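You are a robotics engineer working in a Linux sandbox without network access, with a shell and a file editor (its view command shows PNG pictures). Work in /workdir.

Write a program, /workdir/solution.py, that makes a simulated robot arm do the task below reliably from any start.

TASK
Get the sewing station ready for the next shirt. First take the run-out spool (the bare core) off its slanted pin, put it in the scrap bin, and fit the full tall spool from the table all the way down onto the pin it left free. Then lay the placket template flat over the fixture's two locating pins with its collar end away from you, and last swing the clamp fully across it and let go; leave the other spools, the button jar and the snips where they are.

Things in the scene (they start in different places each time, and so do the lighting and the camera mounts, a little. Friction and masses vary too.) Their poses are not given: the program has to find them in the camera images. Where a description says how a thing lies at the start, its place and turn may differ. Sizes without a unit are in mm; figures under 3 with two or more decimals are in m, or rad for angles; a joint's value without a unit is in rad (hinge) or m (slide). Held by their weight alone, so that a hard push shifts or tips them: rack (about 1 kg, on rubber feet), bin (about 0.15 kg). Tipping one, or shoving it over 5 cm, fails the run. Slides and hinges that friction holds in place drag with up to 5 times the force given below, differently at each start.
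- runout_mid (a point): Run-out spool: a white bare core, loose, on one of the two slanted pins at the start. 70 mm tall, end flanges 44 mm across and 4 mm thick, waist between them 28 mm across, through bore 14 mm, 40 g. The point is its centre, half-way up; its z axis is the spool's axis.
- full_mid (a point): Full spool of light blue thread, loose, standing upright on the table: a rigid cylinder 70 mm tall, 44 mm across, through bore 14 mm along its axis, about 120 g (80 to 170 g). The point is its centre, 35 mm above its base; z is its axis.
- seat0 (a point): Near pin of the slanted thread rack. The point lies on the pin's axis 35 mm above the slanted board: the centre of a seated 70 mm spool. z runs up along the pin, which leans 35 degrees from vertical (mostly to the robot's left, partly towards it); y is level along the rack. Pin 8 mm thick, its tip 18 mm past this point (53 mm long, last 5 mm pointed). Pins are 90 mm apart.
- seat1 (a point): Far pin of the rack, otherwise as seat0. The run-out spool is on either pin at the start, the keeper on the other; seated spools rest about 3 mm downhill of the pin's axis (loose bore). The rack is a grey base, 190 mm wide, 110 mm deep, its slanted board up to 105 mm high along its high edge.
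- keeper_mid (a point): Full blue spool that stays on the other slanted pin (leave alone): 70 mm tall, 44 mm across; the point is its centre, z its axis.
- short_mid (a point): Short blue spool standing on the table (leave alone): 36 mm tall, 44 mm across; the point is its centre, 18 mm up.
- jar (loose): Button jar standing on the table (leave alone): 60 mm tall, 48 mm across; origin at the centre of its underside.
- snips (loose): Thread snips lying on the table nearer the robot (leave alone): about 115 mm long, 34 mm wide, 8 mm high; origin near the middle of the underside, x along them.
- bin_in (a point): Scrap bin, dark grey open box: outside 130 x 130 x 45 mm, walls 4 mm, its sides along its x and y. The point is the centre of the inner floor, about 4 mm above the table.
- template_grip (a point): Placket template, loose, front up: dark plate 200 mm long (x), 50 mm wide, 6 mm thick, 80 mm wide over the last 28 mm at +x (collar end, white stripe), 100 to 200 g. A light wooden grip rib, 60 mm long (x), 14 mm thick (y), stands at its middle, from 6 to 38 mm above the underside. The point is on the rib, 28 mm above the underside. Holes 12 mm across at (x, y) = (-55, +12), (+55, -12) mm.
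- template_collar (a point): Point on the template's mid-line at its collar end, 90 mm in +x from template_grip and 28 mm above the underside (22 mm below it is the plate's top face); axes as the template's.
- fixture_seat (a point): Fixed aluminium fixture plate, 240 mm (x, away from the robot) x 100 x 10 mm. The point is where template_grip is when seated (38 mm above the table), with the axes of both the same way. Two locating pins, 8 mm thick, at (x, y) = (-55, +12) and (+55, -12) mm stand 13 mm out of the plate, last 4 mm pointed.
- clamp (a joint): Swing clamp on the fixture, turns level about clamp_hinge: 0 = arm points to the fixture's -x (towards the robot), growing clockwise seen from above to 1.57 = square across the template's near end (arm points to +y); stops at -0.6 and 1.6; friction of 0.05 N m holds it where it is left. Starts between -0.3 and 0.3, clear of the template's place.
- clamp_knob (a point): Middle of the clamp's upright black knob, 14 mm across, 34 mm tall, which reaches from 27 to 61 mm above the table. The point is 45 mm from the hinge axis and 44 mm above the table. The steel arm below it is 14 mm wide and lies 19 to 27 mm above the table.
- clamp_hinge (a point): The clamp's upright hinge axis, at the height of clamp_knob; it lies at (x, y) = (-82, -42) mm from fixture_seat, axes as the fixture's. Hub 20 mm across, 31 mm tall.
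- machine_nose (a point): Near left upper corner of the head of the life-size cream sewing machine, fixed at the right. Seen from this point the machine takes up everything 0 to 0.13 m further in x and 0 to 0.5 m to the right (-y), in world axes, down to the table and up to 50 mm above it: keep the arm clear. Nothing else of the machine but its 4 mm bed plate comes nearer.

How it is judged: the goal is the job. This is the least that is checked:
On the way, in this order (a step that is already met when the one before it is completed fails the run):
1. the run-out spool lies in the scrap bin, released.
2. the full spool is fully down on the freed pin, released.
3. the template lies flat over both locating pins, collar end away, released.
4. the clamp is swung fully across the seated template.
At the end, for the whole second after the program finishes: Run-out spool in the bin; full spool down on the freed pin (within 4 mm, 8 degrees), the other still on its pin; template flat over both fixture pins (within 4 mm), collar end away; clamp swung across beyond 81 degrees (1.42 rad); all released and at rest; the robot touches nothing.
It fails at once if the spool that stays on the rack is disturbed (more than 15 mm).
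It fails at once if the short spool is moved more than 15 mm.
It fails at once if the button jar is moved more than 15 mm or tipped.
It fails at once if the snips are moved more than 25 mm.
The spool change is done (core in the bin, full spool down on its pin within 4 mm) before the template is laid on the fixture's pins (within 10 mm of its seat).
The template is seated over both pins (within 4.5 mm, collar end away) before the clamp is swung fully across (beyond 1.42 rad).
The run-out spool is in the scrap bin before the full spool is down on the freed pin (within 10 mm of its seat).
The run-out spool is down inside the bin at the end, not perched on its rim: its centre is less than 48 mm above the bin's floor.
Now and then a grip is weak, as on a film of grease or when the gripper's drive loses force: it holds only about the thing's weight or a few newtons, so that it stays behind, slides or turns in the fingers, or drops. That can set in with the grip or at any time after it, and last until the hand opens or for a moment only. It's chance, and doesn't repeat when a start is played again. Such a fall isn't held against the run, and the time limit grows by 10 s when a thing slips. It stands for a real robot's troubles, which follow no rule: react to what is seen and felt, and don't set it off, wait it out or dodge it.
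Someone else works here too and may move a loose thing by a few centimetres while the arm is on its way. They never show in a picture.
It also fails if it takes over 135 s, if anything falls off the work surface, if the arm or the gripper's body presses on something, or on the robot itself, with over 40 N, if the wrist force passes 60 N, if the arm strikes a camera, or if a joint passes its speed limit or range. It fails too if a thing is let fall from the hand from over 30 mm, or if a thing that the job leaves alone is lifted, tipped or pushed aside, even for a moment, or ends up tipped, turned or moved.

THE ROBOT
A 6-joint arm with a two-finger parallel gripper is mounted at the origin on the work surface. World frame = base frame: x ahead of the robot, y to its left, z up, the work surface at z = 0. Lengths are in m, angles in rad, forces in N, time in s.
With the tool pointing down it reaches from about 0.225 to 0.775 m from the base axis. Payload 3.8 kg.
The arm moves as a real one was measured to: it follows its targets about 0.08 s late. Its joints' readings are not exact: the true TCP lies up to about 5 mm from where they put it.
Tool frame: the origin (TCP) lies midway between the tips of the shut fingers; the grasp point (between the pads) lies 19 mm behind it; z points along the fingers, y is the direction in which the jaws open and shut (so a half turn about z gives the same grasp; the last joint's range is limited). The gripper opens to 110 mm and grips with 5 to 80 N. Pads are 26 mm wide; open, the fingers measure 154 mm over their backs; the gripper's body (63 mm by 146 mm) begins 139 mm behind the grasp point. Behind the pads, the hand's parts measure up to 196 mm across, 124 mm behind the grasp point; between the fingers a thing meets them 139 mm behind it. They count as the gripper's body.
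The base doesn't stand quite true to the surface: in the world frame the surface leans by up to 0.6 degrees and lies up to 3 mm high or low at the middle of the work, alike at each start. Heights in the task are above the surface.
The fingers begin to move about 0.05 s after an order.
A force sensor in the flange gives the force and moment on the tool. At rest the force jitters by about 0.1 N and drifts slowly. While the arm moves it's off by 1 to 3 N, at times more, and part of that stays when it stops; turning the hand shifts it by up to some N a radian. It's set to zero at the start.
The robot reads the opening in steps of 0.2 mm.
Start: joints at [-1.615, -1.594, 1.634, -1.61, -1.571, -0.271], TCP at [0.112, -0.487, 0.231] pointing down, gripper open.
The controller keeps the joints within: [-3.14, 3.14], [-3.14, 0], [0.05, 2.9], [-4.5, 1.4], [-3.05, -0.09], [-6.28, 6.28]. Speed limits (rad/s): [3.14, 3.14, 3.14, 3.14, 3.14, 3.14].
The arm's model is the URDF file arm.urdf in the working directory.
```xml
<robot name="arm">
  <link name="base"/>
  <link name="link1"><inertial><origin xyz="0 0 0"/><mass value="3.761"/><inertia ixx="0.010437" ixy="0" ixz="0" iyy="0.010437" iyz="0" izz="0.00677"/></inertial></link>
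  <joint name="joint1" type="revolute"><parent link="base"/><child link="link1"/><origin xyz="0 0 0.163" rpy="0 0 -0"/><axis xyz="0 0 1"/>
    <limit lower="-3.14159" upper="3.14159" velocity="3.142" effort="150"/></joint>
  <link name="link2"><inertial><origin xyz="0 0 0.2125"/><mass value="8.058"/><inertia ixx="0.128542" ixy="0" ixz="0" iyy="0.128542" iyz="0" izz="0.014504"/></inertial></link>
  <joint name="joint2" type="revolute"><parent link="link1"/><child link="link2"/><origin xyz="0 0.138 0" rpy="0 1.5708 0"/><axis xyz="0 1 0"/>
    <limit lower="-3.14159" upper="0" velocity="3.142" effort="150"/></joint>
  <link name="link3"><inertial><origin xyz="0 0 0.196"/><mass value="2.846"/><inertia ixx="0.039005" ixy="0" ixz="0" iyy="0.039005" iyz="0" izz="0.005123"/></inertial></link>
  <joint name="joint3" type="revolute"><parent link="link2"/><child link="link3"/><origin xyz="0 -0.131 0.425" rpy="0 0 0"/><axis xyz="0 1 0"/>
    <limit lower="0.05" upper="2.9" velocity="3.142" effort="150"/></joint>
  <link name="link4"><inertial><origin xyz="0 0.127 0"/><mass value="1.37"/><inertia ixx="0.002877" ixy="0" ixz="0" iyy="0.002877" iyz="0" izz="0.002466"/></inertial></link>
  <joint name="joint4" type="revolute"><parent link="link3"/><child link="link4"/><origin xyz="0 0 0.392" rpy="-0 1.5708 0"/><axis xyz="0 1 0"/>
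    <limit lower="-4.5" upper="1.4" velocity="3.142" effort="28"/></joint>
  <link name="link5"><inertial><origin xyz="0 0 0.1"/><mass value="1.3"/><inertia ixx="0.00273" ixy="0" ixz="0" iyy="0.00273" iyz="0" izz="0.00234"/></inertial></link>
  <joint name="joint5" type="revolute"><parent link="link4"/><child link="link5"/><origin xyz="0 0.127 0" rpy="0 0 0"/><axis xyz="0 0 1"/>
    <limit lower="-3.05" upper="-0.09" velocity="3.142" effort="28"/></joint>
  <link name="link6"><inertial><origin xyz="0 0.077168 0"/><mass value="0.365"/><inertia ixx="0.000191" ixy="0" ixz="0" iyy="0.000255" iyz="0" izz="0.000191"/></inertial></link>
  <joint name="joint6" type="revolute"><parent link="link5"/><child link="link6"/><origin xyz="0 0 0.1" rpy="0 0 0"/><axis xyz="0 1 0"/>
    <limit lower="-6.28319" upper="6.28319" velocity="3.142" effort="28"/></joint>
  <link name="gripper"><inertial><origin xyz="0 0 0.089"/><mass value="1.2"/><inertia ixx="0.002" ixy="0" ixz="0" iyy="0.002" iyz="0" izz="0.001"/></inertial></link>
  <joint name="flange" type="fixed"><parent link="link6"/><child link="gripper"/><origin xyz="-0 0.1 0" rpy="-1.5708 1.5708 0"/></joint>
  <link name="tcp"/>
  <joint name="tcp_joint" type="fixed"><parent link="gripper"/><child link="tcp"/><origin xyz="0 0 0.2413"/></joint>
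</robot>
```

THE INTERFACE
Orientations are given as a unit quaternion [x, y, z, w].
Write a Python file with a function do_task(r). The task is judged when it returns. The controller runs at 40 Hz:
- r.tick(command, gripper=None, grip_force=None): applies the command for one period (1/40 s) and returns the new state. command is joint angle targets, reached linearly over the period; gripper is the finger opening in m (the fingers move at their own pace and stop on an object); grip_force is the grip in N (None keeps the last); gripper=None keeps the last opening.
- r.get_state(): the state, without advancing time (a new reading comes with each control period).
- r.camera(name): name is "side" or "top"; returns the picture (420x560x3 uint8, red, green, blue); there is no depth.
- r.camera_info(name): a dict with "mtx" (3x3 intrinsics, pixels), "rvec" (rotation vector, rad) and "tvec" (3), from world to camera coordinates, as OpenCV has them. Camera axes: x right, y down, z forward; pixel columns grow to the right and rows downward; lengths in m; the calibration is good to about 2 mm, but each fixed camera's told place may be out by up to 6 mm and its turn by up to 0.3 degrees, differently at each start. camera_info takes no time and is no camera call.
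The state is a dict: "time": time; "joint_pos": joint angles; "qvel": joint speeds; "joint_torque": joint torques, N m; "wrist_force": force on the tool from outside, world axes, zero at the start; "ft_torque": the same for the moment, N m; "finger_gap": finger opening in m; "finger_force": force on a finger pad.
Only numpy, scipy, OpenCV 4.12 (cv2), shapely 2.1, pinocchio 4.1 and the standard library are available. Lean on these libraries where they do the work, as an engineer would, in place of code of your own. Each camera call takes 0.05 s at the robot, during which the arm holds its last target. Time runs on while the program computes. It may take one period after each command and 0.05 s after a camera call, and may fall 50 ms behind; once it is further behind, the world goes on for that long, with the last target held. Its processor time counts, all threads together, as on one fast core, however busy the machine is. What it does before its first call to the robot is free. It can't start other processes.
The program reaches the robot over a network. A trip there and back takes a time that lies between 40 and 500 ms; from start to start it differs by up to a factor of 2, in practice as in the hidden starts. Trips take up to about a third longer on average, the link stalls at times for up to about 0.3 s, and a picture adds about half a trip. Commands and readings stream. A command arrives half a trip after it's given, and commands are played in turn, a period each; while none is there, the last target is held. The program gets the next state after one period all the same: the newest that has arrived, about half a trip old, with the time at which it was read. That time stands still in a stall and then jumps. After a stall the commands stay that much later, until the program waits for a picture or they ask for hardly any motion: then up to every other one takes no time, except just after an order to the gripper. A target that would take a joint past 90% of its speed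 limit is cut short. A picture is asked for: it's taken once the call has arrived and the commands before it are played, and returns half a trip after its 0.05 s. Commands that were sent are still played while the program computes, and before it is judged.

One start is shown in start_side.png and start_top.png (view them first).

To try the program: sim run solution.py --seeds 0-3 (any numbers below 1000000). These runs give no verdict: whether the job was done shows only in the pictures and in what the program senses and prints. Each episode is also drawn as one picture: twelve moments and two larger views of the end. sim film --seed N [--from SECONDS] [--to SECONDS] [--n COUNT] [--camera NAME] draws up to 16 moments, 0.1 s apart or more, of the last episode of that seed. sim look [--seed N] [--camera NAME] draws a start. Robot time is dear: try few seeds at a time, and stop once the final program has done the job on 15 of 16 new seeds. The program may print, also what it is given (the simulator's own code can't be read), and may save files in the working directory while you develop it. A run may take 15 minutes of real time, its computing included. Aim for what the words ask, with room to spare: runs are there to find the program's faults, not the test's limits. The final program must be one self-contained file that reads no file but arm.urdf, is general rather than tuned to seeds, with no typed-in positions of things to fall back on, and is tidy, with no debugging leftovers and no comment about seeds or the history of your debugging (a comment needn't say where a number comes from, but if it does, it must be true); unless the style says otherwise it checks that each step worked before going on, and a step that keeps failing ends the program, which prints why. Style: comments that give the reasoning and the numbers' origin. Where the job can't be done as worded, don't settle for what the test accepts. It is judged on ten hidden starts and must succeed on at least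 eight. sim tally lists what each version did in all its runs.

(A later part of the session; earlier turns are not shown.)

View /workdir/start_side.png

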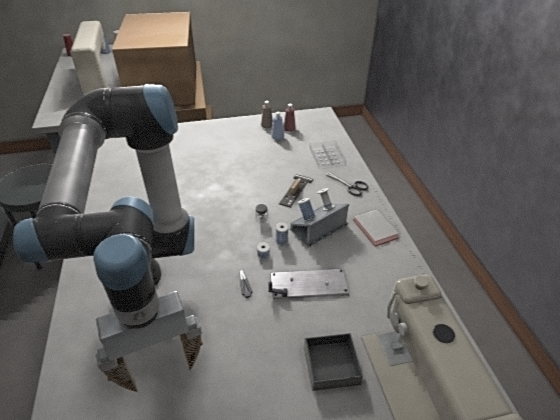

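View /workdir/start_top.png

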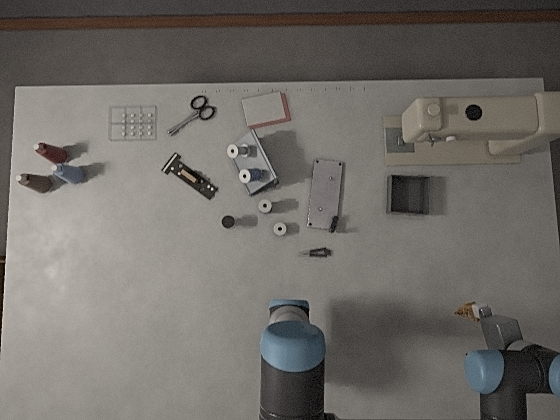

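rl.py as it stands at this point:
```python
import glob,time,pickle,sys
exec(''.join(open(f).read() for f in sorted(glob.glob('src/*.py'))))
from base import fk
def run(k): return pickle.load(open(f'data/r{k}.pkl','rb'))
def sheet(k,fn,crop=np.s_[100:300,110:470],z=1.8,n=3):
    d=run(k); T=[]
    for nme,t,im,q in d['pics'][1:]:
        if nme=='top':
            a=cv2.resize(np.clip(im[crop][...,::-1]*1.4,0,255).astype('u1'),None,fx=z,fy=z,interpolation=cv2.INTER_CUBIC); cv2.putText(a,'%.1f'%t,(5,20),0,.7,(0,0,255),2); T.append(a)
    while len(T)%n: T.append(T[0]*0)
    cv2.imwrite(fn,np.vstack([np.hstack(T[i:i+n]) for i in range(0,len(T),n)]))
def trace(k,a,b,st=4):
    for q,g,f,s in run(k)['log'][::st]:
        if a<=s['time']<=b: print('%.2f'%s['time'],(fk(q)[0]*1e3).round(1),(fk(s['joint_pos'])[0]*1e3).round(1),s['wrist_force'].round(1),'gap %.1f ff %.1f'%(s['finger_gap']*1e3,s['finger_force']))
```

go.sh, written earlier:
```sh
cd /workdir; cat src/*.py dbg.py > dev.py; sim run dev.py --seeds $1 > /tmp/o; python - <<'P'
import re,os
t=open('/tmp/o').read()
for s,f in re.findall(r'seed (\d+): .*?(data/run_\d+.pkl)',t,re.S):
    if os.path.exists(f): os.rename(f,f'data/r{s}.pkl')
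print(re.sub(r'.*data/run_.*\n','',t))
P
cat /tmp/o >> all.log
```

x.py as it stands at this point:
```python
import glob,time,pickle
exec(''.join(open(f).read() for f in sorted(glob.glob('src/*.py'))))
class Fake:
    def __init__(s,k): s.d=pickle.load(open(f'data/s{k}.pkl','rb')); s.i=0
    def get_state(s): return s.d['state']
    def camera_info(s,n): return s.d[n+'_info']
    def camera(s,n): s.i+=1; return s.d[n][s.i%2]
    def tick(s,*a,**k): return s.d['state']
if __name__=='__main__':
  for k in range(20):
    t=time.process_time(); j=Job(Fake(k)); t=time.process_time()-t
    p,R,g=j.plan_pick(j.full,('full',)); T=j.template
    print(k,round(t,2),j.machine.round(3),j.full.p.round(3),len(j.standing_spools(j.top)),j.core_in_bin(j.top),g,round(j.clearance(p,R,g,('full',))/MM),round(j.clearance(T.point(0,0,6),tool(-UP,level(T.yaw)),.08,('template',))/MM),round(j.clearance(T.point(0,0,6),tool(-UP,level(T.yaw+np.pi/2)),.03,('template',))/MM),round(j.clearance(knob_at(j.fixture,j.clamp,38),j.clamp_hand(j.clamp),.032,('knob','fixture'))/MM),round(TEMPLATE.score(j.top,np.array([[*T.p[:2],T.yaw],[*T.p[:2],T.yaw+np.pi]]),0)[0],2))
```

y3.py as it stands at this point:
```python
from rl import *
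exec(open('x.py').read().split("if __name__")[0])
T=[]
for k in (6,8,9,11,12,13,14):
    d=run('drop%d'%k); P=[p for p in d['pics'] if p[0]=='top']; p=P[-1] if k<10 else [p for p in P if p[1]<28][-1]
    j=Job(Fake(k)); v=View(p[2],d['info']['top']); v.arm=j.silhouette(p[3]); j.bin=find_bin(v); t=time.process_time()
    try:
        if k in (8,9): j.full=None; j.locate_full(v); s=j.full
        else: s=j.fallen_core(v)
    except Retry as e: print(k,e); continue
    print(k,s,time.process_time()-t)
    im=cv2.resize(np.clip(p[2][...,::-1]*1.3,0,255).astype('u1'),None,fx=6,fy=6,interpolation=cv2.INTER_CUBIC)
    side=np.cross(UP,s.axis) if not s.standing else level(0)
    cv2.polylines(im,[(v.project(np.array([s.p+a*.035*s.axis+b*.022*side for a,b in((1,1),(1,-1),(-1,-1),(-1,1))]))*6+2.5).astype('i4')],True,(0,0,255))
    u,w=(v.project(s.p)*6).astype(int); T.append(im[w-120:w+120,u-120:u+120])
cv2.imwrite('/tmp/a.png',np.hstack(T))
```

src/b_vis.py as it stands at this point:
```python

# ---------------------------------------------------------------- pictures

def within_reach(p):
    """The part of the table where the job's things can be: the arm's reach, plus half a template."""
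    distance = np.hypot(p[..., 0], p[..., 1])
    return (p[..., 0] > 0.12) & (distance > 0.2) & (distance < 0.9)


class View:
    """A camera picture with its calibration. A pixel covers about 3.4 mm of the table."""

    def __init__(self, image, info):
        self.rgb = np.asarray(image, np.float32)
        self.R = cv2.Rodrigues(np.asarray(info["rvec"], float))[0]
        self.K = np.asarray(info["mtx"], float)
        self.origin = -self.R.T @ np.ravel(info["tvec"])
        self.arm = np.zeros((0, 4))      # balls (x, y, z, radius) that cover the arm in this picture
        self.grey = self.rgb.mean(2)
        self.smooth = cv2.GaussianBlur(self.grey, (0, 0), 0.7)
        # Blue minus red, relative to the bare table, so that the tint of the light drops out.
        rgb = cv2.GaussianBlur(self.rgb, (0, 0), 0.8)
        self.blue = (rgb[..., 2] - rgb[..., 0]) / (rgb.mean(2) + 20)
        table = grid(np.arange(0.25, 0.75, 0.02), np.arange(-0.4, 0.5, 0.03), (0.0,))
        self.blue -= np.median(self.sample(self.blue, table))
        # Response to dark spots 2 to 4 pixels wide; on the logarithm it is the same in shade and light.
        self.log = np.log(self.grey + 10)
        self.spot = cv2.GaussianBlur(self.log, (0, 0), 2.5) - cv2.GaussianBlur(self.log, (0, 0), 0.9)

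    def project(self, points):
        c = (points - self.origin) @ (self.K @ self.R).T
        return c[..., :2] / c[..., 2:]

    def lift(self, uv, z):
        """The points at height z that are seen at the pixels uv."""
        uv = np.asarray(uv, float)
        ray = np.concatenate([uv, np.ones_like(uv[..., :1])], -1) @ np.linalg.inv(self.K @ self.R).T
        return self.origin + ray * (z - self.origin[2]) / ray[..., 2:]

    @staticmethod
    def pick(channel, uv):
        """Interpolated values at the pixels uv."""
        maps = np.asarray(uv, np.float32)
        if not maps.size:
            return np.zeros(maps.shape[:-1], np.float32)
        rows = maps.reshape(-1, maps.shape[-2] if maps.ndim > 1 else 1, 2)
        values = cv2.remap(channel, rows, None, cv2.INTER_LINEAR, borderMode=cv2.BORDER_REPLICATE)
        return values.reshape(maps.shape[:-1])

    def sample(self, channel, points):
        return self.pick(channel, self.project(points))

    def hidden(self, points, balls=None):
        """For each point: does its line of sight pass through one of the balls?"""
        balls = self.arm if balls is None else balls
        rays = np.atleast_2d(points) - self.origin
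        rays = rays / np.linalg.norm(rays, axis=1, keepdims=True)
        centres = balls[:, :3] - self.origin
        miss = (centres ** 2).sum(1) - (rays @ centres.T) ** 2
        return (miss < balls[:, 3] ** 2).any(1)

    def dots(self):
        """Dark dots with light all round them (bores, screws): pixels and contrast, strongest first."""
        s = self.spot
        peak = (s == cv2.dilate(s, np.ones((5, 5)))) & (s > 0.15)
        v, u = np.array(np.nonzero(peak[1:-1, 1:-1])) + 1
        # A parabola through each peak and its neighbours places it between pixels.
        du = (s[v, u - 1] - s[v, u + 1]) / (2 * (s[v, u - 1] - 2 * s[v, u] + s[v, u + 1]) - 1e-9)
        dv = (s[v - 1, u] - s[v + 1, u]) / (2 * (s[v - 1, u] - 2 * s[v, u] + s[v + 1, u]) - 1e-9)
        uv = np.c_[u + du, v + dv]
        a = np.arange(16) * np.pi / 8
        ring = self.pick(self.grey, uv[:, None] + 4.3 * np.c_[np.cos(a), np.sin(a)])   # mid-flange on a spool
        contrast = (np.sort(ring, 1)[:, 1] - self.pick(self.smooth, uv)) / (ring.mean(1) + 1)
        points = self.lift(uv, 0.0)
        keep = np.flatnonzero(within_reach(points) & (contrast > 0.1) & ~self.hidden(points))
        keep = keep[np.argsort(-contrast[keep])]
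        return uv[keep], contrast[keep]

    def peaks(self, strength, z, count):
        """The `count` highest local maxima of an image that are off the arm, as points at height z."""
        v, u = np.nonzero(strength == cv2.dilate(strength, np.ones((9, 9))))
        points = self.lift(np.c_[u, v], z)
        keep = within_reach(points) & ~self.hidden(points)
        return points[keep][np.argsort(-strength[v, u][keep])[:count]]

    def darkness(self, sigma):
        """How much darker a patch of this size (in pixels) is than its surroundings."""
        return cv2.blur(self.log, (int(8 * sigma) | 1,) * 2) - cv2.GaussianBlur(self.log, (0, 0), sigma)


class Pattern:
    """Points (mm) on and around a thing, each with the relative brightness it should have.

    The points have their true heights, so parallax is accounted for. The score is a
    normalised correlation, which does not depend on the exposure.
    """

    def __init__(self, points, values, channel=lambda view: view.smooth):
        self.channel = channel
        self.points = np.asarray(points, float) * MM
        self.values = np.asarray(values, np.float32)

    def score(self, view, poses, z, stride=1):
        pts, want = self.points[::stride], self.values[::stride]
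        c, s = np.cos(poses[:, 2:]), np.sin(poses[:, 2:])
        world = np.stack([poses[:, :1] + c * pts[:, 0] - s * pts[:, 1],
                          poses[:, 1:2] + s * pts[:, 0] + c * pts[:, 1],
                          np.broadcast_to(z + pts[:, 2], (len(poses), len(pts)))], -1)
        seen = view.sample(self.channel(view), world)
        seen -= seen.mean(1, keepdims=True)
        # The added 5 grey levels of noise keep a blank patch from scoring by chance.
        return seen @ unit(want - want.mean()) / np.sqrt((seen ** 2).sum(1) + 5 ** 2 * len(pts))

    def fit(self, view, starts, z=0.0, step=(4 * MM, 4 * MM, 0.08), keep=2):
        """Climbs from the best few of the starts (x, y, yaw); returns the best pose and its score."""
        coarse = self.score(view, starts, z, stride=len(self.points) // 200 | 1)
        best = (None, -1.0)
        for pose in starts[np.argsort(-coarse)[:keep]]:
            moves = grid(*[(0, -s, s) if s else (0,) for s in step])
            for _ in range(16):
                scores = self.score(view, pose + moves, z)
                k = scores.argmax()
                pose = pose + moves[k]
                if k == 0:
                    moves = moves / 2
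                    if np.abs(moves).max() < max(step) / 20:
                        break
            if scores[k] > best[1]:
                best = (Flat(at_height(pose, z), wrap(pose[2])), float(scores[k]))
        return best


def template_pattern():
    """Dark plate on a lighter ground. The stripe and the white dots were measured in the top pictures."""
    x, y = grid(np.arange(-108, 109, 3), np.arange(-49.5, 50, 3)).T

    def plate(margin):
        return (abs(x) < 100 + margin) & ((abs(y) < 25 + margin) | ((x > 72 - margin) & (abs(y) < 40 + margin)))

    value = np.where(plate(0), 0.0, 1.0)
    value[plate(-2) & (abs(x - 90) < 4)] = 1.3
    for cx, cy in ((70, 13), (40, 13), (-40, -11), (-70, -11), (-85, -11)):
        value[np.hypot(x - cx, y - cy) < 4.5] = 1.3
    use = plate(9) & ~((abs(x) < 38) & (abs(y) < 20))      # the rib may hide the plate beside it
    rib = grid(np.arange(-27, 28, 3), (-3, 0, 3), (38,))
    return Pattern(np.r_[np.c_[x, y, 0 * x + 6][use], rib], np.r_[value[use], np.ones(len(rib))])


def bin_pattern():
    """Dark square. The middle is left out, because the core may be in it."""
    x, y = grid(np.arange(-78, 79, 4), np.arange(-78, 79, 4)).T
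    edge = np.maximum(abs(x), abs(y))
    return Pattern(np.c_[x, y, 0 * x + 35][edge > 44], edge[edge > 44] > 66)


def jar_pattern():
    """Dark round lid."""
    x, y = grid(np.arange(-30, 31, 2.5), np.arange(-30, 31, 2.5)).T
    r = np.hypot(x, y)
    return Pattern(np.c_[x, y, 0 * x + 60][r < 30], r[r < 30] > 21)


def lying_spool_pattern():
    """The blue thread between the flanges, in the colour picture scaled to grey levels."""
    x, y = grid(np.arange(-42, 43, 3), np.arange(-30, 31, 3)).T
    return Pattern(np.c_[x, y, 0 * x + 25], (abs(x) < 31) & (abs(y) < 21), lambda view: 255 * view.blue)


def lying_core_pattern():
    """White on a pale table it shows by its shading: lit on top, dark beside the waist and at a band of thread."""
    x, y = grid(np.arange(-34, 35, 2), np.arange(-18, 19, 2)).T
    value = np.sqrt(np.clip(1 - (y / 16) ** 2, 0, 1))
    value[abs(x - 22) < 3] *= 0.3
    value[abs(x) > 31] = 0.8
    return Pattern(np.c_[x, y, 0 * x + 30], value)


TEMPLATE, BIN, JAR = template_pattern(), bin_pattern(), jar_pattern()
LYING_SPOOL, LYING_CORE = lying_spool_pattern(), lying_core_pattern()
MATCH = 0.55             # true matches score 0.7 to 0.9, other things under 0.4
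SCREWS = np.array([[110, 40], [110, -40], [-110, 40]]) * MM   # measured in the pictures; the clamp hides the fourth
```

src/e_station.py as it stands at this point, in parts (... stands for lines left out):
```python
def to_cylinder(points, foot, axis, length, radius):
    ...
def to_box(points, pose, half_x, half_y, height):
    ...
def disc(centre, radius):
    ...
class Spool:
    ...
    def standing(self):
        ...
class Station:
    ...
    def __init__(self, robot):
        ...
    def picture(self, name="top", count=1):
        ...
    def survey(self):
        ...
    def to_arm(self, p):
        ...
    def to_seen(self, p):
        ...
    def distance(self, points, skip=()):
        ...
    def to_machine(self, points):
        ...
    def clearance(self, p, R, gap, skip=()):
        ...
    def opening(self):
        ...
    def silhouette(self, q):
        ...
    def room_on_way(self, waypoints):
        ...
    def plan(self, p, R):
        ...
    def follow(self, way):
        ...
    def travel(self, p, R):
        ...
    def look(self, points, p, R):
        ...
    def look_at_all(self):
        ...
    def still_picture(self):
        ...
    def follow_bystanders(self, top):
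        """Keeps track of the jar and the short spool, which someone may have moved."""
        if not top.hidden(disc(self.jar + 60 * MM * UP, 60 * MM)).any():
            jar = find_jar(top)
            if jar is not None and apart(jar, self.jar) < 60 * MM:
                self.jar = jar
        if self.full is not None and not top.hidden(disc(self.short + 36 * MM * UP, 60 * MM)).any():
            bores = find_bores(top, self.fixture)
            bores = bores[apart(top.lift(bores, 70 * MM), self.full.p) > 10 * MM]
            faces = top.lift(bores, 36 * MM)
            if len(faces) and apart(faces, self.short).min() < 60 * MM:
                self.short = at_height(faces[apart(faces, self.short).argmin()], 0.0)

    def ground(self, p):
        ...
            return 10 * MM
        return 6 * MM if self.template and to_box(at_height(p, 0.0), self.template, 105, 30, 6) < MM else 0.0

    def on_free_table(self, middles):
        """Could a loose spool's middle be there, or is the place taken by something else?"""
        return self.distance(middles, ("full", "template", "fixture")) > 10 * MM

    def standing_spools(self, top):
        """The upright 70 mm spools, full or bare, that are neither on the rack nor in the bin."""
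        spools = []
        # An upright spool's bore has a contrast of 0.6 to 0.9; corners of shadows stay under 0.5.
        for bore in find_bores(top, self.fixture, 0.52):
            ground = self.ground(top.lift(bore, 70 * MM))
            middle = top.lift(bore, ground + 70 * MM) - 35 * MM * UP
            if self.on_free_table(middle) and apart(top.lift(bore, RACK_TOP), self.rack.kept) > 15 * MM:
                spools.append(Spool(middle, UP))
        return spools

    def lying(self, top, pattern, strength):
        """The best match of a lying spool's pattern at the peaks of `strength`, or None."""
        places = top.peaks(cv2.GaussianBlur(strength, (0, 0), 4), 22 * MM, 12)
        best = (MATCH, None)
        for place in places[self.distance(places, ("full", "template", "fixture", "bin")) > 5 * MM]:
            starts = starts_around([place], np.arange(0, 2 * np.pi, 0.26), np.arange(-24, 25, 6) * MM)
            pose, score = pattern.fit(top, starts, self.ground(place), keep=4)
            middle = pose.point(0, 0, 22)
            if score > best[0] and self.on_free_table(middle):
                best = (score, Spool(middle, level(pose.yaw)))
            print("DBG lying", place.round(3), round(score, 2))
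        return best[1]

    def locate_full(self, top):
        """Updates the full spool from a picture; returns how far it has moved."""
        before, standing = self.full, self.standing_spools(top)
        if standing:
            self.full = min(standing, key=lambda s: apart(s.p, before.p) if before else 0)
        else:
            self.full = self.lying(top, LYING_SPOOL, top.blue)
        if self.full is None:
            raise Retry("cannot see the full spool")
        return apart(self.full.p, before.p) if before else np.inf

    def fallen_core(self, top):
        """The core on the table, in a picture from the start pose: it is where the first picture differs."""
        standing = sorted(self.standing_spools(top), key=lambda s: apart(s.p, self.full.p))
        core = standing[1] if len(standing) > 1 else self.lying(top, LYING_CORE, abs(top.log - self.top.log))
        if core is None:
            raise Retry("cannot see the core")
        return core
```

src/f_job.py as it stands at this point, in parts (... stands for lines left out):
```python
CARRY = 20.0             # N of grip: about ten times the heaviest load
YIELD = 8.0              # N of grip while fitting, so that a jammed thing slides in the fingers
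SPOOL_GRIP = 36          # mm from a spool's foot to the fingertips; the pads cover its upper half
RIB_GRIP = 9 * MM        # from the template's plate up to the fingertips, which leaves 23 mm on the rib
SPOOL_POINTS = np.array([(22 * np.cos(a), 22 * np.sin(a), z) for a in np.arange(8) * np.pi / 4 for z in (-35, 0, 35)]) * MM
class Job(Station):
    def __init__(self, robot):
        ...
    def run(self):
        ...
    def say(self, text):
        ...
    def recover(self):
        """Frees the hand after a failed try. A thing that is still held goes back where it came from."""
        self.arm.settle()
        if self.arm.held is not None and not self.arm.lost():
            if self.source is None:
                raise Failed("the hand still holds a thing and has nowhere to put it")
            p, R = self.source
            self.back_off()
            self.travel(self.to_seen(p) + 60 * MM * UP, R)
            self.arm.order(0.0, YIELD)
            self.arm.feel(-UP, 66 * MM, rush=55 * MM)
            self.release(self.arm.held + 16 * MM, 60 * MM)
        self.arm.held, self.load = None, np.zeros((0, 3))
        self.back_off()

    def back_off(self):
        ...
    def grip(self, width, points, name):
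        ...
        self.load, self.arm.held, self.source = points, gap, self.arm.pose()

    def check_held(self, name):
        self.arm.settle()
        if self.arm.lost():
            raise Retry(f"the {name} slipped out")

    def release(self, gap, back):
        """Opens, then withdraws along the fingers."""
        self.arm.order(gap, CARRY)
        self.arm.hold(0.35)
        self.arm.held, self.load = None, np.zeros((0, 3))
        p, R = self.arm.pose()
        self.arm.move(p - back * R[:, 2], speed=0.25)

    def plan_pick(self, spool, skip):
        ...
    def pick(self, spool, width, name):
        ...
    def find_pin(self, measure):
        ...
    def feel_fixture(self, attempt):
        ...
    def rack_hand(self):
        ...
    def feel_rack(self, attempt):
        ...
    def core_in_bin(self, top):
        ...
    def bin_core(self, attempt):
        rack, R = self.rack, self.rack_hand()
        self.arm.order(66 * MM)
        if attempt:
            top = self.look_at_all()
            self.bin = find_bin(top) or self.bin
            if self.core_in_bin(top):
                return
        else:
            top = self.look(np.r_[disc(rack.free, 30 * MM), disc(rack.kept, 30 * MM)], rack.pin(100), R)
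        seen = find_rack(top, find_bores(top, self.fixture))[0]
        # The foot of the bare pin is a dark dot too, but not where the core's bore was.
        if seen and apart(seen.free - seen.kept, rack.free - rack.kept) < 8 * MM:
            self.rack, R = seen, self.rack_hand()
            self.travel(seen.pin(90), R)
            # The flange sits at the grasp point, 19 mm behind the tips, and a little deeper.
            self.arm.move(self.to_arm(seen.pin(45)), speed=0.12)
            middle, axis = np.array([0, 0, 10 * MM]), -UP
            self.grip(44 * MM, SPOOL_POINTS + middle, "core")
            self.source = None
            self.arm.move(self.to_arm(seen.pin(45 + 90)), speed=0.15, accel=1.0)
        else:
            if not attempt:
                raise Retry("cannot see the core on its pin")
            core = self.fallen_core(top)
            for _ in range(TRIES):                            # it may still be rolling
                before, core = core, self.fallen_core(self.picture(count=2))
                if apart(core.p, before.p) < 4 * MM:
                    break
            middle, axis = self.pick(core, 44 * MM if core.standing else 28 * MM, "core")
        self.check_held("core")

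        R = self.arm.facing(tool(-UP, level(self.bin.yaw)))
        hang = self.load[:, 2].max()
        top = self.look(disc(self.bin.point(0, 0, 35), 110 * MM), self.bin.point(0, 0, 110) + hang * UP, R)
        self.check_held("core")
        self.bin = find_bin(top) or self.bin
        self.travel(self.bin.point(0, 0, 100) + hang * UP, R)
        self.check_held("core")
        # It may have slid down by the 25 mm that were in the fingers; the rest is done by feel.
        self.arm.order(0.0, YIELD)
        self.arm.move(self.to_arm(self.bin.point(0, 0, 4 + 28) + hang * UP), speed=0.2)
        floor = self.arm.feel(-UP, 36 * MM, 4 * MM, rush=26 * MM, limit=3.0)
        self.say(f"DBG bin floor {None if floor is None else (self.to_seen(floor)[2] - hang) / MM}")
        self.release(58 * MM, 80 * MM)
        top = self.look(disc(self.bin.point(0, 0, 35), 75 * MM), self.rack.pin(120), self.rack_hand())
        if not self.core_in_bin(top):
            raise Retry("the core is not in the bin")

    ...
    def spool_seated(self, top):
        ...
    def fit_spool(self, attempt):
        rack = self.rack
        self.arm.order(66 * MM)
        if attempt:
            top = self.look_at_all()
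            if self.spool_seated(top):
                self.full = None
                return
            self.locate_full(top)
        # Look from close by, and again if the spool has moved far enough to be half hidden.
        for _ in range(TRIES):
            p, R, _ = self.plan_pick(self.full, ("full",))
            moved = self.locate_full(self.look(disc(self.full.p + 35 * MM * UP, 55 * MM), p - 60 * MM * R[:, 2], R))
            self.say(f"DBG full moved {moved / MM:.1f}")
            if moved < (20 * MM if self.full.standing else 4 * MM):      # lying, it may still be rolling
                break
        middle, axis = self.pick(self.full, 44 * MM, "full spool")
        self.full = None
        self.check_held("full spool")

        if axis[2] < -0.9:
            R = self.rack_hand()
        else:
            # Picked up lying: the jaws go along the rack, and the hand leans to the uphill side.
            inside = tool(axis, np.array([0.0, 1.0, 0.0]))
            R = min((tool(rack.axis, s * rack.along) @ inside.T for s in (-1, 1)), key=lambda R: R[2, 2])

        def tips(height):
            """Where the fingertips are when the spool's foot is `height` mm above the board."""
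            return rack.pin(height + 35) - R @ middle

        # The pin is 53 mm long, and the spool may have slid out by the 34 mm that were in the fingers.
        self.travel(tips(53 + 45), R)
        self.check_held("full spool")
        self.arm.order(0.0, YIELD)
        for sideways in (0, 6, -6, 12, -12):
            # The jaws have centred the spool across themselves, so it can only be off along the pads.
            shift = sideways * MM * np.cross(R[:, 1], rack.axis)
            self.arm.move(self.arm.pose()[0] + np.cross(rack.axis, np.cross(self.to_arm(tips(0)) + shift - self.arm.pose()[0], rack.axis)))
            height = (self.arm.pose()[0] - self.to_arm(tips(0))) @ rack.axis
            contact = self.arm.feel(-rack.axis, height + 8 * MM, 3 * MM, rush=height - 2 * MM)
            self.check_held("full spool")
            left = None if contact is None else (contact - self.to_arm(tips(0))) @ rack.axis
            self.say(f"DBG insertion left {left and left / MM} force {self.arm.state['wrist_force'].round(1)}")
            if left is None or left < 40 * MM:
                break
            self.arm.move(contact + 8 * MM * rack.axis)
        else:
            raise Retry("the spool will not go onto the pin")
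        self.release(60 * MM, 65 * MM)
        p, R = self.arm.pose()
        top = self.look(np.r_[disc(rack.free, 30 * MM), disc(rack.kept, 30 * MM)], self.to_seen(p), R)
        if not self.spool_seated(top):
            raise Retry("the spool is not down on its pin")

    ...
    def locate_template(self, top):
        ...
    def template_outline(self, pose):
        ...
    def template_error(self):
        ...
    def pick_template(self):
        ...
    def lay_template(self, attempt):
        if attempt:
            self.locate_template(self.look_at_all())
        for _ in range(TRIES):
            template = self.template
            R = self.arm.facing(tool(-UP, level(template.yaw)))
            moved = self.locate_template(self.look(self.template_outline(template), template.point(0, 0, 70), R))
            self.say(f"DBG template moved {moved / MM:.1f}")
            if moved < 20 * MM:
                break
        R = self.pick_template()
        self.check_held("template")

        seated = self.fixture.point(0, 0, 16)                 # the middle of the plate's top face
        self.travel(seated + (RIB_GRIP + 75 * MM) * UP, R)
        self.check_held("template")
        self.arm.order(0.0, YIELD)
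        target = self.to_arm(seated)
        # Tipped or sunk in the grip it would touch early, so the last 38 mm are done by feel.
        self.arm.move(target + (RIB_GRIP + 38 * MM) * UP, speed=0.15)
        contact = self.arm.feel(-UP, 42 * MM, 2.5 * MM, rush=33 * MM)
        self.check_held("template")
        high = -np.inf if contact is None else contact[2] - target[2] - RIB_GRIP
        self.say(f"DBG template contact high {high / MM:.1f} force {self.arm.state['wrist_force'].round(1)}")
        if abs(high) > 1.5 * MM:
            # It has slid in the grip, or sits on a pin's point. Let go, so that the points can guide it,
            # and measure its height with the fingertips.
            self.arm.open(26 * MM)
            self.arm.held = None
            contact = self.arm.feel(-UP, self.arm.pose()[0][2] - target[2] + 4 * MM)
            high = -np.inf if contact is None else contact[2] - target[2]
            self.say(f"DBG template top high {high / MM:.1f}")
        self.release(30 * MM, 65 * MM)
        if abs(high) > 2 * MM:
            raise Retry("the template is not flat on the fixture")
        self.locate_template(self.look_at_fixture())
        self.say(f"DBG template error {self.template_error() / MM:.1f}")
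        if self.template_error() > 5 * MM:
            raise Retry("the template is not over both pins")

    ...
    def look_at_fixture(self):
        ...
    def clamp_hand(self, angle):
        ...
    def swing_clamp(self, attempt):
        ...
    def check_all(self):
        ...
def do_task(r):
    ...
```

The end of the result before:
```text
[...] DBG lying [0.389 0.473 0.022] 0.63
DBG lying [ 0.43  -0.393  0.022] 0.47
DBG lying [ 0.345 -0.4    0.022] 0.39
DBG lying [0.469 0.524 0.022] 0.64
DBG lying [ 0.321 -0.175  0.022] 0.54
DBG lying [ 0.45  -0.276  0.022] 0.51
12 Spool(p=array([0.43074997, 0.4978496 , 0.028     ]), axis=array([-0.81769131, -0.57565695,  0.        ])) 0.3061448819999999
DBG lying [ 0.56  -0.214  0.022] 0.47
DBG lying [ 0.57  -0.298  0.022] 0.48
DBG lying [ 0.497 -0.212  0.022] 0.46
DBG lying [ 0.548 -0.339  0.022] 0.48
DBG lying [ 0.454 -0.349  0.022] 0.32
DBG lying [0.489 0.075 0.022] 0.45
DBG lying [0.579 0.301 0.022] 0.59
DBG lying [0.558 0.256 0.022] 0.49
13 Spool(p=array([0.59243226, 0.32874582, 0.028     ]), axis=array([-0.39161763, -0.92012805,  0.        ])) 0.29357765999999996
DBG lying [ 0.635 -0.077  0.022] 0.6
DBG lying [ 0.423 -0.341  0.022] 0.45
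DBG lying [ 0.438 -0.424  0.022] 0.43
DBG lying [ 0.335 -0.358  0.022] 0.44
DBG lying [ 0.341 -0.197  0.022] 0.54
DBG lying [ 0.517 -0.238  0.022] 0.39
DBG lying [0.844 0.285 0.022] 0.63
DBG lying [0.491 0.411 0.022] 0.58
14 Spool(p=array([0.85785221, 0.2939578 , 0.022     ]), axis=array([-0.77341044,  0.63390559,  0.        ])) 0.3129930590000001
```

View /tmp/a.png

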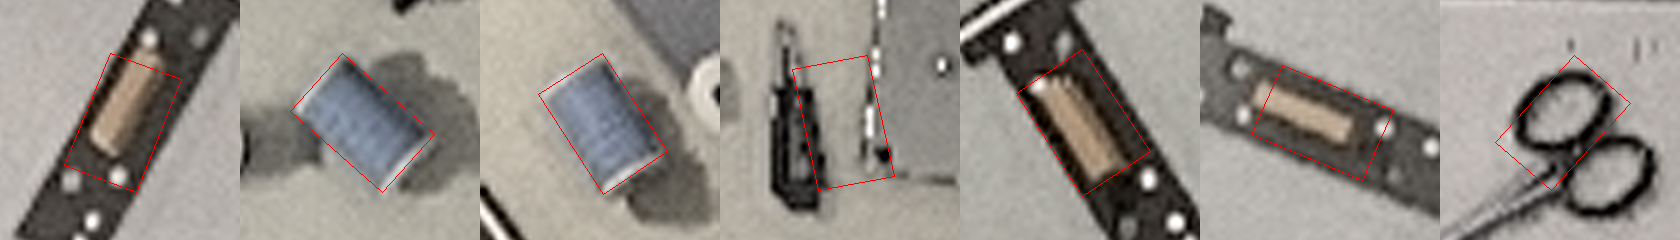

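```bash
cd /workdir; cat > y4.py <<'E'
from rl import *
exec(open('x.py').read().split("if __name__")[0])
lab={11:((440,182),(493,165)),12:((427,90),(445,145)),13:((477,285),(531,287)),14:((378,120),(430,108))}
T=[]
for k,e in lab.items():
    d=run('drop%d'%k); P=[p for p in d['pics'] if p[0]=='top']; p=[p for p in P if p[1]<28][-1]
    j=Job(Fake(k)); v=View(p[2],d['info']['top'])
    a,b=v.lift((np.array(e)+.5)/2.6-.5+(150,120),.022); c=(a+b)/2; ax=unit(b-a); print(k,c.round(3),np.arctan2(ax[1],ax[0]).round(2),apart(a,b))
    X,Y=np.meshgrid(np.arange(-60,60,.4),np.arange(-45,45,.4)); uv=v.project(c+MM*(X[...,None]*ax+Y[...,None]*np.cross(UP,ax))).astype('f4')
    f=lambda im:cv2.remap(im,uv,None,cv2.INTER_CUBIC)
    T.append(np.hstack([f(v.grey)*1.4,128+f(v.blue)*600,128+f(v.log-j.top.log)*250]))
    ch=cv2.GaussianBlur(abs(cv2.GaussianBlur(v.log-j.top.log,(0,0),1)),(0,0),4); pk=v.peaks(ch,.022,8); print('  ',[(q[:2].round(2).tolist(),round(float(v.sample(ch,q[None])[0]),3)) for q in pk])
cv2.imwrite('/tmp/a.png',np.clip(np.vstack(T),0,255).astype('u1'))
d=run('drop6'); p=[p for p in d['pics'] if p[0]=='top'][-1]; j=Job(Fake(6)); v=View(p[2],d['info']['top']); uv,c=v.dots(); print(uv[:8].round(),c[:8].round(2),v.lift(uv[:8],.08).round(3))
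E
python y4.py
```

View /tmp/a.png

```text
11 [ 0.591 -0.133  0.022] -1.26 0.07550690961824995
   [([0.58, -0.15], 0.385), ([0.13, -0.59], 0.381), ([0.57, 0.25], 0.336), ([0.13, -0.65], 0.247), ([0.6, 0.31], 0.214), ([0.36, -0.15], 0.123), ([0.84, 0.28], 0.118), ([0.52, 0.38], 0.08)]
12 [ 0.671 -0.111  0.022] -2.84 0.0790912007941434
   [([0.63, -0.13], 0.332), ([0.13, -0.59], 0.331), ([0.7, 0.19], 0.278), ([0.66, 0.18], 0.277), ([0.7, 0.23], 0.219), ([0.43, -0.48], 0.048), ([0.39, 0.47], 0.036), ([0.42, -0.4], 0.032)]
13 [ 0.436 -0.188  0.022] -1.62 0.0715195976083577
   [([0.56, -0.21], 0.668), ([0.57, -0.29], 0.544), ([0.55, -0.34], 0.472), ([0.45, -0.35], 0.388), ([0.14, -0.6], 0.37), ([0.12, -0.66], 0.318), ([0.57, 0.18], 0.215), ([0.57, 0.14], 0.189)]
14 [ 0.651 -0.063  0.022] -1.31 0.07175736145787251
   [([0.64, -0.08], 0.413), ([0.52, 0.23], 0.401), ([0.12, -0.66], 0.375), ([0.13, -0.59], 0.35), ([0.43, 0.14], 0.082), ([0.42, -0.34], 0.061), ([0.44, -0.41], 0.05), ([0.33, -0.36], 0.04)]
[[252. 176.]
 [278. 255.]
 [233. 209.]
 [338. 235.]
 [321. 245.]
 [276. 198.]
 [320. 182.]
 [343. 181.]] [0.85 0.81 0.61 0.51 0.49 0.42 0.35 0.24] [[ 0.619  0.109  0.08 ]
 [ 0.363  0.019  0.08 ]
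 [ 0.509  0.169  0.08 ]
 [ 0.429 -0.175  0.08 ]
 [ 0.395 -0.12   0.08 ]
 [ 0.548  0.03   0.08 ]
 [ 0.604 -0.116  0.08 ]
 [ 0.606 -0.192  0.08 ]]
```

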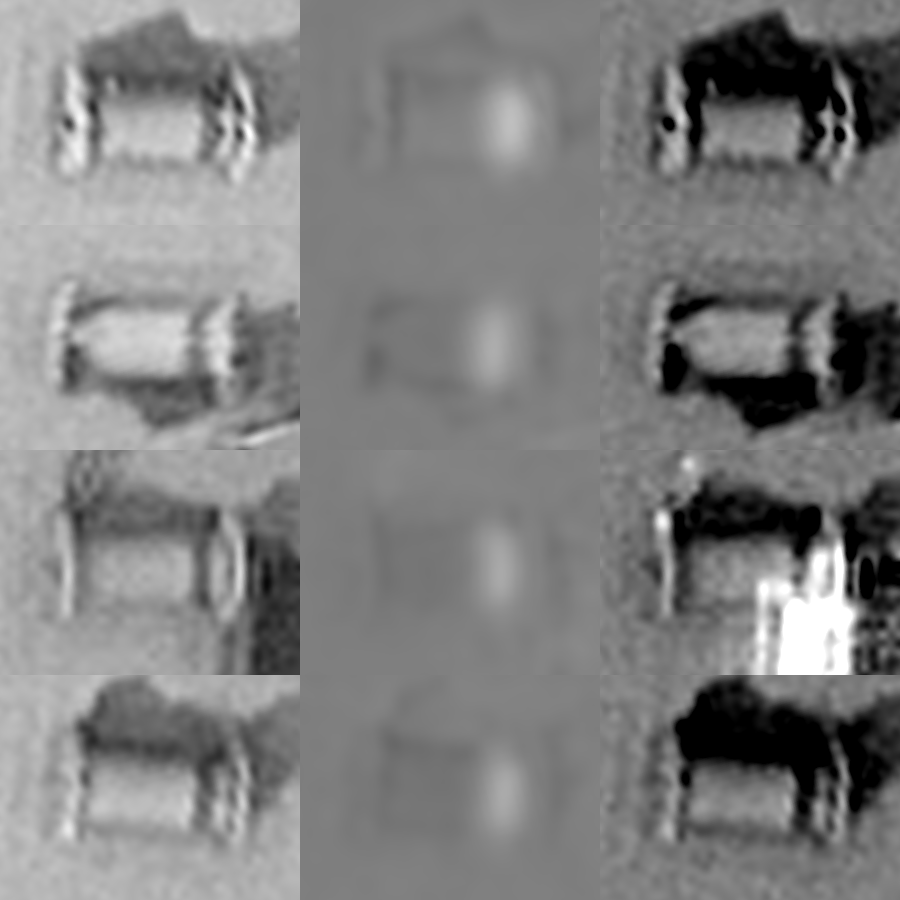

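```bash
cd /workdir; python - <<'E'
exec(open('ed.py').read())
sub(V,"def lying_core_pattern","TEMPLATE, BIN, JAR =",'''def lying_core_pattern():
    """White on a pale table, it shows by its shading and by a last band of blue thread, 20 mm from its middle.

    Blueness is counted as darkness, which makes the band the strongest feature.
    """
    x, y = grid(np.arange(-34, 35, 2), np.arange(-16, 17, 2)).T
    value = np.sqrt(np.clip(1 - (y / 16) ** 2, 0, 1))
    value[x == -28] *= 0.5
    value[abs(x) > 31] = 0.8
    value -= 1.3 * np.exp(-((x - 20) / 6) ** 2) * (abs(y) < 15)
    return Pattern(np.c_[x, y, 0 * x + 28], value, lambda view: view.smooth - 250 * view.blue)


''')
sub(S,"    def standing_spools",None,'''    def standing_spools(self, top):
        """Upright 70 mm spools, full or bare, that are neither on the rack nor in the bin; clearest first."""
        spools = []
        for bore in find_bores(top, self.fixture, 0.42):
            ground = self.ground(top.lift(bore, 70 * MM))
            middle = top.lift(bore, ground + 70 * MM) - 35 * MM * UP
            if self.on_free_table(middle) and apart(top.lift(bore, RACK_TOP), self.rack.kept) > 15 * MM:
                spools.append(Spool(middle, UP))
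        return spools

    def lying(self, top, pattern, blue_at):
        """A spool on its side, or None. The search starts from blue that the first picture did not have.

        `blue_at` is how far that blue is from the spool's middle.
        """
        new_blue = cv2.GaussianBlur(top.blue - self.top.blue, (0, 0), 1.5)
        places = top.peaks(new_blue, 28 * MM, 8)
        best, yaws = (0.65, None), np.arange(0, 2 * np.pi, 0.15)      # true matches score 0.75 to 0.9
        for place in places[top.sample(new_blue, places) > 0.025]:
            starts = starts_around([place], yaws, np.arange(-15, 16, 5) * MM)
            starts[:, :2] -= blue_at * np.c_[np.cos(starts[:, 2]), np.sin(starts[:, 2])]
            pose, score = pattern.fit(top, starts, self.ground(place), keep=4)
            print("DBG lying", place.round(3), round(score, 2))
            if score > best[0] and self.on_free_table(pose.point(0, 0, 22)):
                best = (score, Spool(pose.point(0, 0, 22), level(pose.yaw)))
        return best[1]

    def locate_full(self, top):
        """Updates the full spool from a picture; returns how far it has moved."""
        before, standing = self.full, self.standing_spools(top)
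        nearby = [s for s in standing if before and apart(s.p, before.p) < 80 * MM]
        self.full = next(iter(nearby), None) or self.lying(top, LYING_SPOOL, 0.0) or next(iter(standing), None)
        if self.full is None:
            raise Retry("cannot see the full spool")
        return apart(self.full.p, before.p) if before else np.inf

    def fallen_core(self, top):
        """The core on the table. If it stands, it is the spool that is farther from the full one's place."""
        standing = sorted(self.standing_spools(top)[:2], key=lambda s: apart(s.p, self.full.p))
        core = self.lying(top, LYING_CORE, 20 * MM) or (standing[1] if len(standing) > 1 else None)
        if core is None:
            raise Retry("cannot see the core")
        return core
''')
E
python y3.py
```

View /tmp/a.png

```text
DBG lying [0.544 0.07  0.028] 0.65
6 Spool(p=array([0.52153158, 0.09293933, 0.022     ]), axis=array([ 0.61517744, -0.78838868,  0.        ])) 0.03620752699999996
DBG lying [0.452 0.091 0.028] 0.88
DBG lying [0.661 0.163 0.028] 0.33
DBG lying [0.669 0.139 0.028] 0.33
DBG lying [ 0.462 -0.324  0.028] 0.38
DBG lying [0.578 0.374 0.028] 0.36
8 Spool(p=array([0.45500804, 0.09590526, 0.022     ]), axis=array([-0.64221848, -0.76652164,  0.        ])) 0.16745434300000017
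DBG lying [0.541 0.244 0.028] 0.88
DBG lying [0.633 0.237 0.028] 0.42
DBG lying [ 0.463 -0.364  0.028] 0.41
DBG lying [ 0.46  -0.319  0.028] 0.36
DBG lying [ 0.534 -0.421  0.028] 0.33
9 Spool(p=array([0.54285225, 0.25037858, 0.022     ]), axis=array([0.84190098, 0.53963205, 0.        ])) 0.16708058000000015
DBG lying [ 0.602 -0.153  0.028] 0.7
DBG lying [0.594 0.292 0.028] 0.74
DBG lying [0.601 0.253 0.028] 0.74
DBG lying [0.583 0.25  0.028] 0.74
DBG lying [0.455 0.424 0.028] 0.59
11 Spool(p=array([ 0.59868616, -0.13418951,  0.022     ]), axis=array([ 0.240238  , -0.97071402,  0.        ])) 0.1704552180000003
DBG lying [0.701 0.231 0.028] 0.52
DBG lying [ 0.654 -0.12   0.028] 0.74
DBG lying [ 0.444 -0.474  0.028] 0.55
12 Spool(p=array([ 0.67098611, -0.11073621,  0.022     ]), axis=array([-0.92739539, -0.37408259,  0.        ])) 0.11228710500000005
DBG lying [0.57  0.182 0.028] 0.54
DBG lying [ 0.438 -0.205  0.028] 0.83
DBG lying [0.559 0.13  0.028] 0.56
13 Spool(p=array([ 0.44056401, -0.18746136,  0.022     ]), axis=array([-0.11711956, -0.99311782,  0.        ])) 0.11630102300000011
DBG lying [0.511 0.233 0.028] 0.54
DBG lying [0.519 0.213 0.028] 0.65
DBG lying [ 0.659 -0.083  0.028] 0.77
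14 Spool(p=array([ 0.65598357, -0.06345332,  0.022     ]), axis=array([ 0.28845324, -0.95749398,  0.        ])) 0.1221854790000001
```

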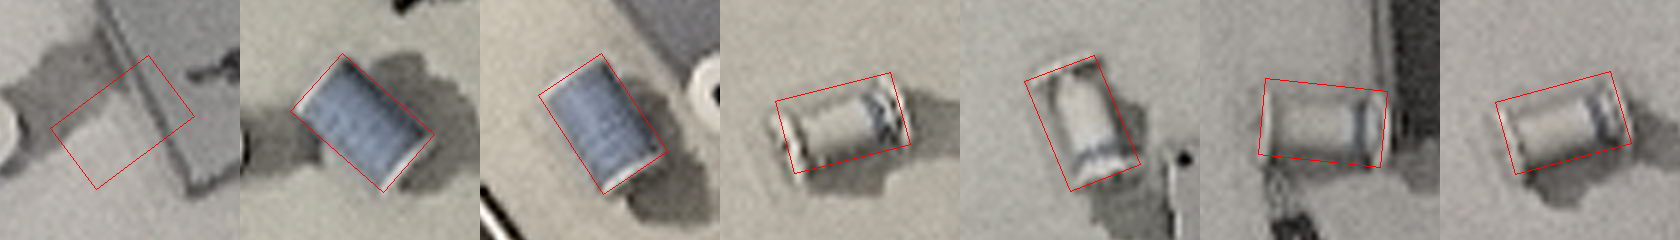

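```bash
cd /workdir; python - <<'E'
exec(open('ed.py').read())
rep(S,'''        best, yaws = (0.65, None), np.arange(0, 2 * np.pi, 0.15)      # true matches score 0.75 to 0.9
        for place in places[top.sample(new_blue, places) > 0.025]:
''','''        # The rack and the bin are bluish too, where the core no longer hides them or after a push.
        sight = np.array([top.lift(top.project(places), z * MM) for z in range(20, 130, 15)])
        in_the_open = self.distance(sight, ("full", "template", "fixture")).min(0) > 2 * MM
        best, yaws = (0.62, None), np.arange(0, 2 * np.pi, 0.15)      # true matches score 0.7 to 0.9
        for place in places[in_the_open & (top.sample(new_blue, places) > 0.025)]:
''')
rep(S,'''        nearby = [s for s in standing if before and apart(s.p, before.p) < 80 * MM]
''','''        nearby = sorted((s for s in standing if before and apart(s.p, before.p) < 80 * MM), key=lambda s: apart(s.p, before.p))
''')
rep(S,'''            print("DBG lying", place.round(3), round(score, 2))
''','')
rep(S,'''        """Keeps track of the jar and the short spool, which someone may have moved."""
''','''        """Keeps track of the jar, the short spool and the open clamp, in case something has moved them."""
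        fixture_bare = self.template is not None and apart(self.template.p, self.fixture.p) > 0.2
        if fixture_bare and not top.hidden(disc(self.fixture.point(-110, -42, 45), 45 * MM)).any():
            self.clamp = find_clamp(top, self.fixture)
''') if 0 else None
rep(J,'''    def release(''','''    def check_firm(self, name):
        """Just after the lift: with a fading drive it is better to set the thing down than to carry it."""
        self.check_held(name)
        if self.arm.state["finger_force"] < CARRY / 2:
            raise Retry(f"the grip on the {name} is weak")

    def release(''')
rep(J,'''        self.full = None
        self.check_held("full spool")''','''        self.full = None
        self.check_firm("full spool")''')
rep(J,'''        R = self.pick_template()
        self.check_held("template")''','''        R = self.pick_template()
        self.check_firm("template")''')
rep(J,'''            self.back_off()
            self.travel(self.to_seen(p) + 60 * MM * UP, R)
''','''            if apart(self.arm.pose()[0], p) > MM:
                self.back_off()
                self.travel(self.to_seen(p) + 60 * MM * UP, R)
''')
rep(J,'''            self.arm.feel(-UP, 66 * MM, rush=55 * MM)
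''','''            height = self.arm.pose()[0][2] - p[2]
            self.arm.feel(-UP, height + 2 * MM, 3 * MM, rush=height)
''')
rep(J,'''            self.bin = find_bin(top) or self.bin
            if self.core_in_bin(top):
                return
''','''            self.bin = find_bin(top) or self.bin
            if self.core_in_bin(top):
                return
''')
rep(J,'''        if attempt:
            self.locate_template(self.look_at_all())
''','''        if attempt:
            self.locate_template(self.look_at_all())
''')
E
python y3.py; bash go.sh 11-12 core=0.2;  bash go.sh 8-9 full=0.1
```

```text
6 Spool(p=array([ 0.42925324, -0.17520531,  0.045     ]), axis=array([0., 0., 1.])) 0.004167057999999946
8 Spool(p=array([0.45500804, 0.09590526, 0.022     ]), axis=array([-0.64221848, -0.76652164,  0.        ])) 0.08079992800000002
9 Spool(p=array([0.54285225, 0.25037858, 0.022     ]), axis=array([0.84190098, 0.53963205, 0.        ])) 0.03528687600000002
11 Spool(p=array([ 0.59868616, -0.13418951,  0.022     ]), axis=array([ 0.240238  , -0.97071402,  0.        ])) 0.07681836099999995
12 Spool(p=array([ 0.67098611, -0.11073621,  0.022     ]), axis=array([-0.92739539, -0.37408259,  0.        ])) 0.03773223599999964
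13 Spool(p=array([ 0.44056401, -0.18746136,  0.022     ]), axis=array([-0.11711956, -0.99311782,  0.        ])) 0.033790575999999906
14 Spool(p=array([ 0.65598357, -0.06345332,  0.022     ]), axis=array([ 0.28845324, -0.95749398,  0.        ])) 0.04171471399999982
seed 11: ran (97.42 s, 0.59 s of it while the program computed)
  peaks (forces smoothed over 0.04 s; joint_speed as a share of its limit): {'wrist_N': 24.41, 'joint_speed': 0.72}
  printed:
      10.1 s  DBG fixture [ 0.408 -0.236  0.01 ] [6.4 2.5 6.5]
      10.1 s  feel for the fixture: done
    INJECT drop core [0.534 0.161 0.261]
      21.6 s  bin the core: the core slipped out
      35.8 s  DBG bin floor 5.05969462029025
      41.1 s  bin the core: done
      48.6 s  DBG rack [0.587 0.252 0.064] [5.6 2.2 6.5] rel along/up/axis [-0.9  0.1  0. ]
      49.0 s  feel for the free pin: done
      51.3 s  DBG full moved 0.8
      63.6 s  DBG insertion left -0.502287801057276 force [-2.3  4.6 -1.8]
      65.4 s  DBG seated off 2.0 keeper moved 1.0 blue 0.25 0.25
      65.4 s  fit the full spool: done
      66.7 s  DBG template moved 0.0
      71.2 s  DBG template [0.45  0.441 0.006] z 2.9 lengthwise True
      85.8 s  DBG template contact high -0.5 force [ 2.1  0.8 -1.1]
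      87.8 s  DBG template error 0.9
      87.8 s  lay the template: done
      93.5 s  DBG clamp -0.30 force [-5.5  1.9 -1.8] gap 11.0 trail 0.9
      94.2 s  swing the clamp: done
      95.8 s  DBG seated off 1.8 keeper moved 0.7 blue 0.24 0.25
      95.8 s  the station is ready
seed 12: ran (30.87 s, 1.04 s of it while the program computed)
  peaks (forces smoothed over 0.04 s; joint_speed as a share of its limit): {'wrist_N': 20.56, 'joint_speed': 0.71}
  printed:
      10.8 s  DBG fixture [ 0.491 -0.216  0.01 ] [ 0.6 -2.5  6.2]
      10.8 s  feel for the fixture: done
    INJECT drop core [0.598 0.103 0.261]
      22.2 s  bin the core: the core slipped out
      24.8 s  bin the core: there is no room for the fingers
      26.9 s  bin the core: there is no room for the fingers
      29.0 s  bin the core: there is no room for the fingers
    Stopped: could not bin the core in 4 tries
seed 11 drawn, picture: /workdir/pics/film_39_11.png
seed 12 drawn, picture: /workdir/pics/film_39_12.png
2 run

seed 8: ran (105.84 s, 0.62 s of it while the program computed)
  peaks (forces smoothed over 0.04 s; joint_speed as a share of its limit): {'wrist_N': 20.1, 'joint_speed': 0.71}; upsets: ['bin was moved 16 mm at 2.7 s']
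  printed:
      11.2 s  DBG fixture [ 0.541 -0.154  0.01 ] [-0.5  4.8  5.5]
      11.2 s  feel for the fixture: done
      26.2 s  DBG bin floor 6.4663087217763096
      30.3 s  bin the core: done
      38.4 s  DBG rack [0.665 0.121 0.064] [-1.6  4.   5.5] rel along/up/axis [-1.4 -0.   0. ]
      38.8 s  feel for the free pin: done
      40.7 s  DBG full moved 0.3
    INJECT drop full [0.457 0.019 0.149]
      48.3 s  fit the full spool: the full spool slipped out
      52.6 s  DBG seated off 90.5 keeper moved 0.2 blue 0.22 0.22
      54.9 s  DBG full moved 0.1
      69.5 s  DBG insertion left 2.007999043826614 force [7.1 4.9 0.3]
      71.4 s  DBG seated off 1.0 keeper moved 0.7 blue 0.22 0.24
      71.4 s  fit the full spool: done
      72.7 s  DBG template moved 0.0
      77.8 s  DBG template [0.56  0.405 0.006] z 2.4 lengthwise True
      93.5 s  DBG template contact high -0.7 force [ 0.1  8.6 -1.2]
      96.2 s  DBG template error 1.3
      96.2 s  lay the template: done
     101.4 s  DBG clamp 0.26 force [ 6.   9.8 -1.1] gap 11.0 trail 0.5
     102.2 s  swing the clamp: done
     104.2 s  DBG seated off 1.2 keeper moved 0.8 blue 0.22 0.23
     104.2 s  the station is ready
seed 9: ran (102.88 s, 0.82 s of it while the program computed)
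  peaks (forces smoothed over 0.04 s; joint_speed as a share of its limit): {'wrist_N': 18.15, 'joint_speed': 0.71}; upsets: ['bin was moved 22 mm at 2.6 s']
  printed:
      11.0 s  DBG fixture [ 0.609 -0.093  0.01 ] [-6.8 -1.1  4.9]
      11.0 s  feel for the fixture: done
      25.7 s  DBG bin floor 5.998583794971895
      30.1 s  bin the core: done
      38.1 s  DBG rack [0.638 0.191 0.064] [-7.3 -1.5  4.9] rel along/up/axis [-0.7 -0.   0. ]
      38.5 s  feel for the free pin: done
      39.8 s  DBG full moved 0.0
    INJECT drop full [0.477 0.216 0.149]
      46.2 s  fit the full spool: the full spool slipped out
      51.0 s  DBG seated off 44.5 keeper moved 1.0 blue 0.09 0.24
      54.2 s  DBG full moved 0.1
      66.6 s  DBG insertion left -2.536212285906157 force [ 0.3  0.4 -2.5]
      68.2 s  DBG seated off 0.5 keeper moved 0.9 blue 0.23 0.23
      68.2 s  fit the full spool: done
      70.8 s  DBG template moved 0.0
      75.0 s  DBG template [0.422 0.381 0.006] z 3.6 lengthwise True
      90.1 s  DBG template contact high -0.0 force [-4.7 -1.2 -1.9]
      92.8 s  DBG template error 1.3
      92.8 s  lay the template: done
      98.3 s  DBG clamp -0.10 force [-9.2  4.7 -0.3] gap 11.6 trail 0.8
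      99.0 s  swing the clamp: done
     101.3 s  DBG seated off 0.9 keeper moved 0.4 blue 0.24 0.25
     101.3 s  the station is ready
seed 8 drawn, picture: /workdir/pics/film_41_8.png
seed 9 drawn, picture: /workdir/pics/film_41_9.png
2 run
```

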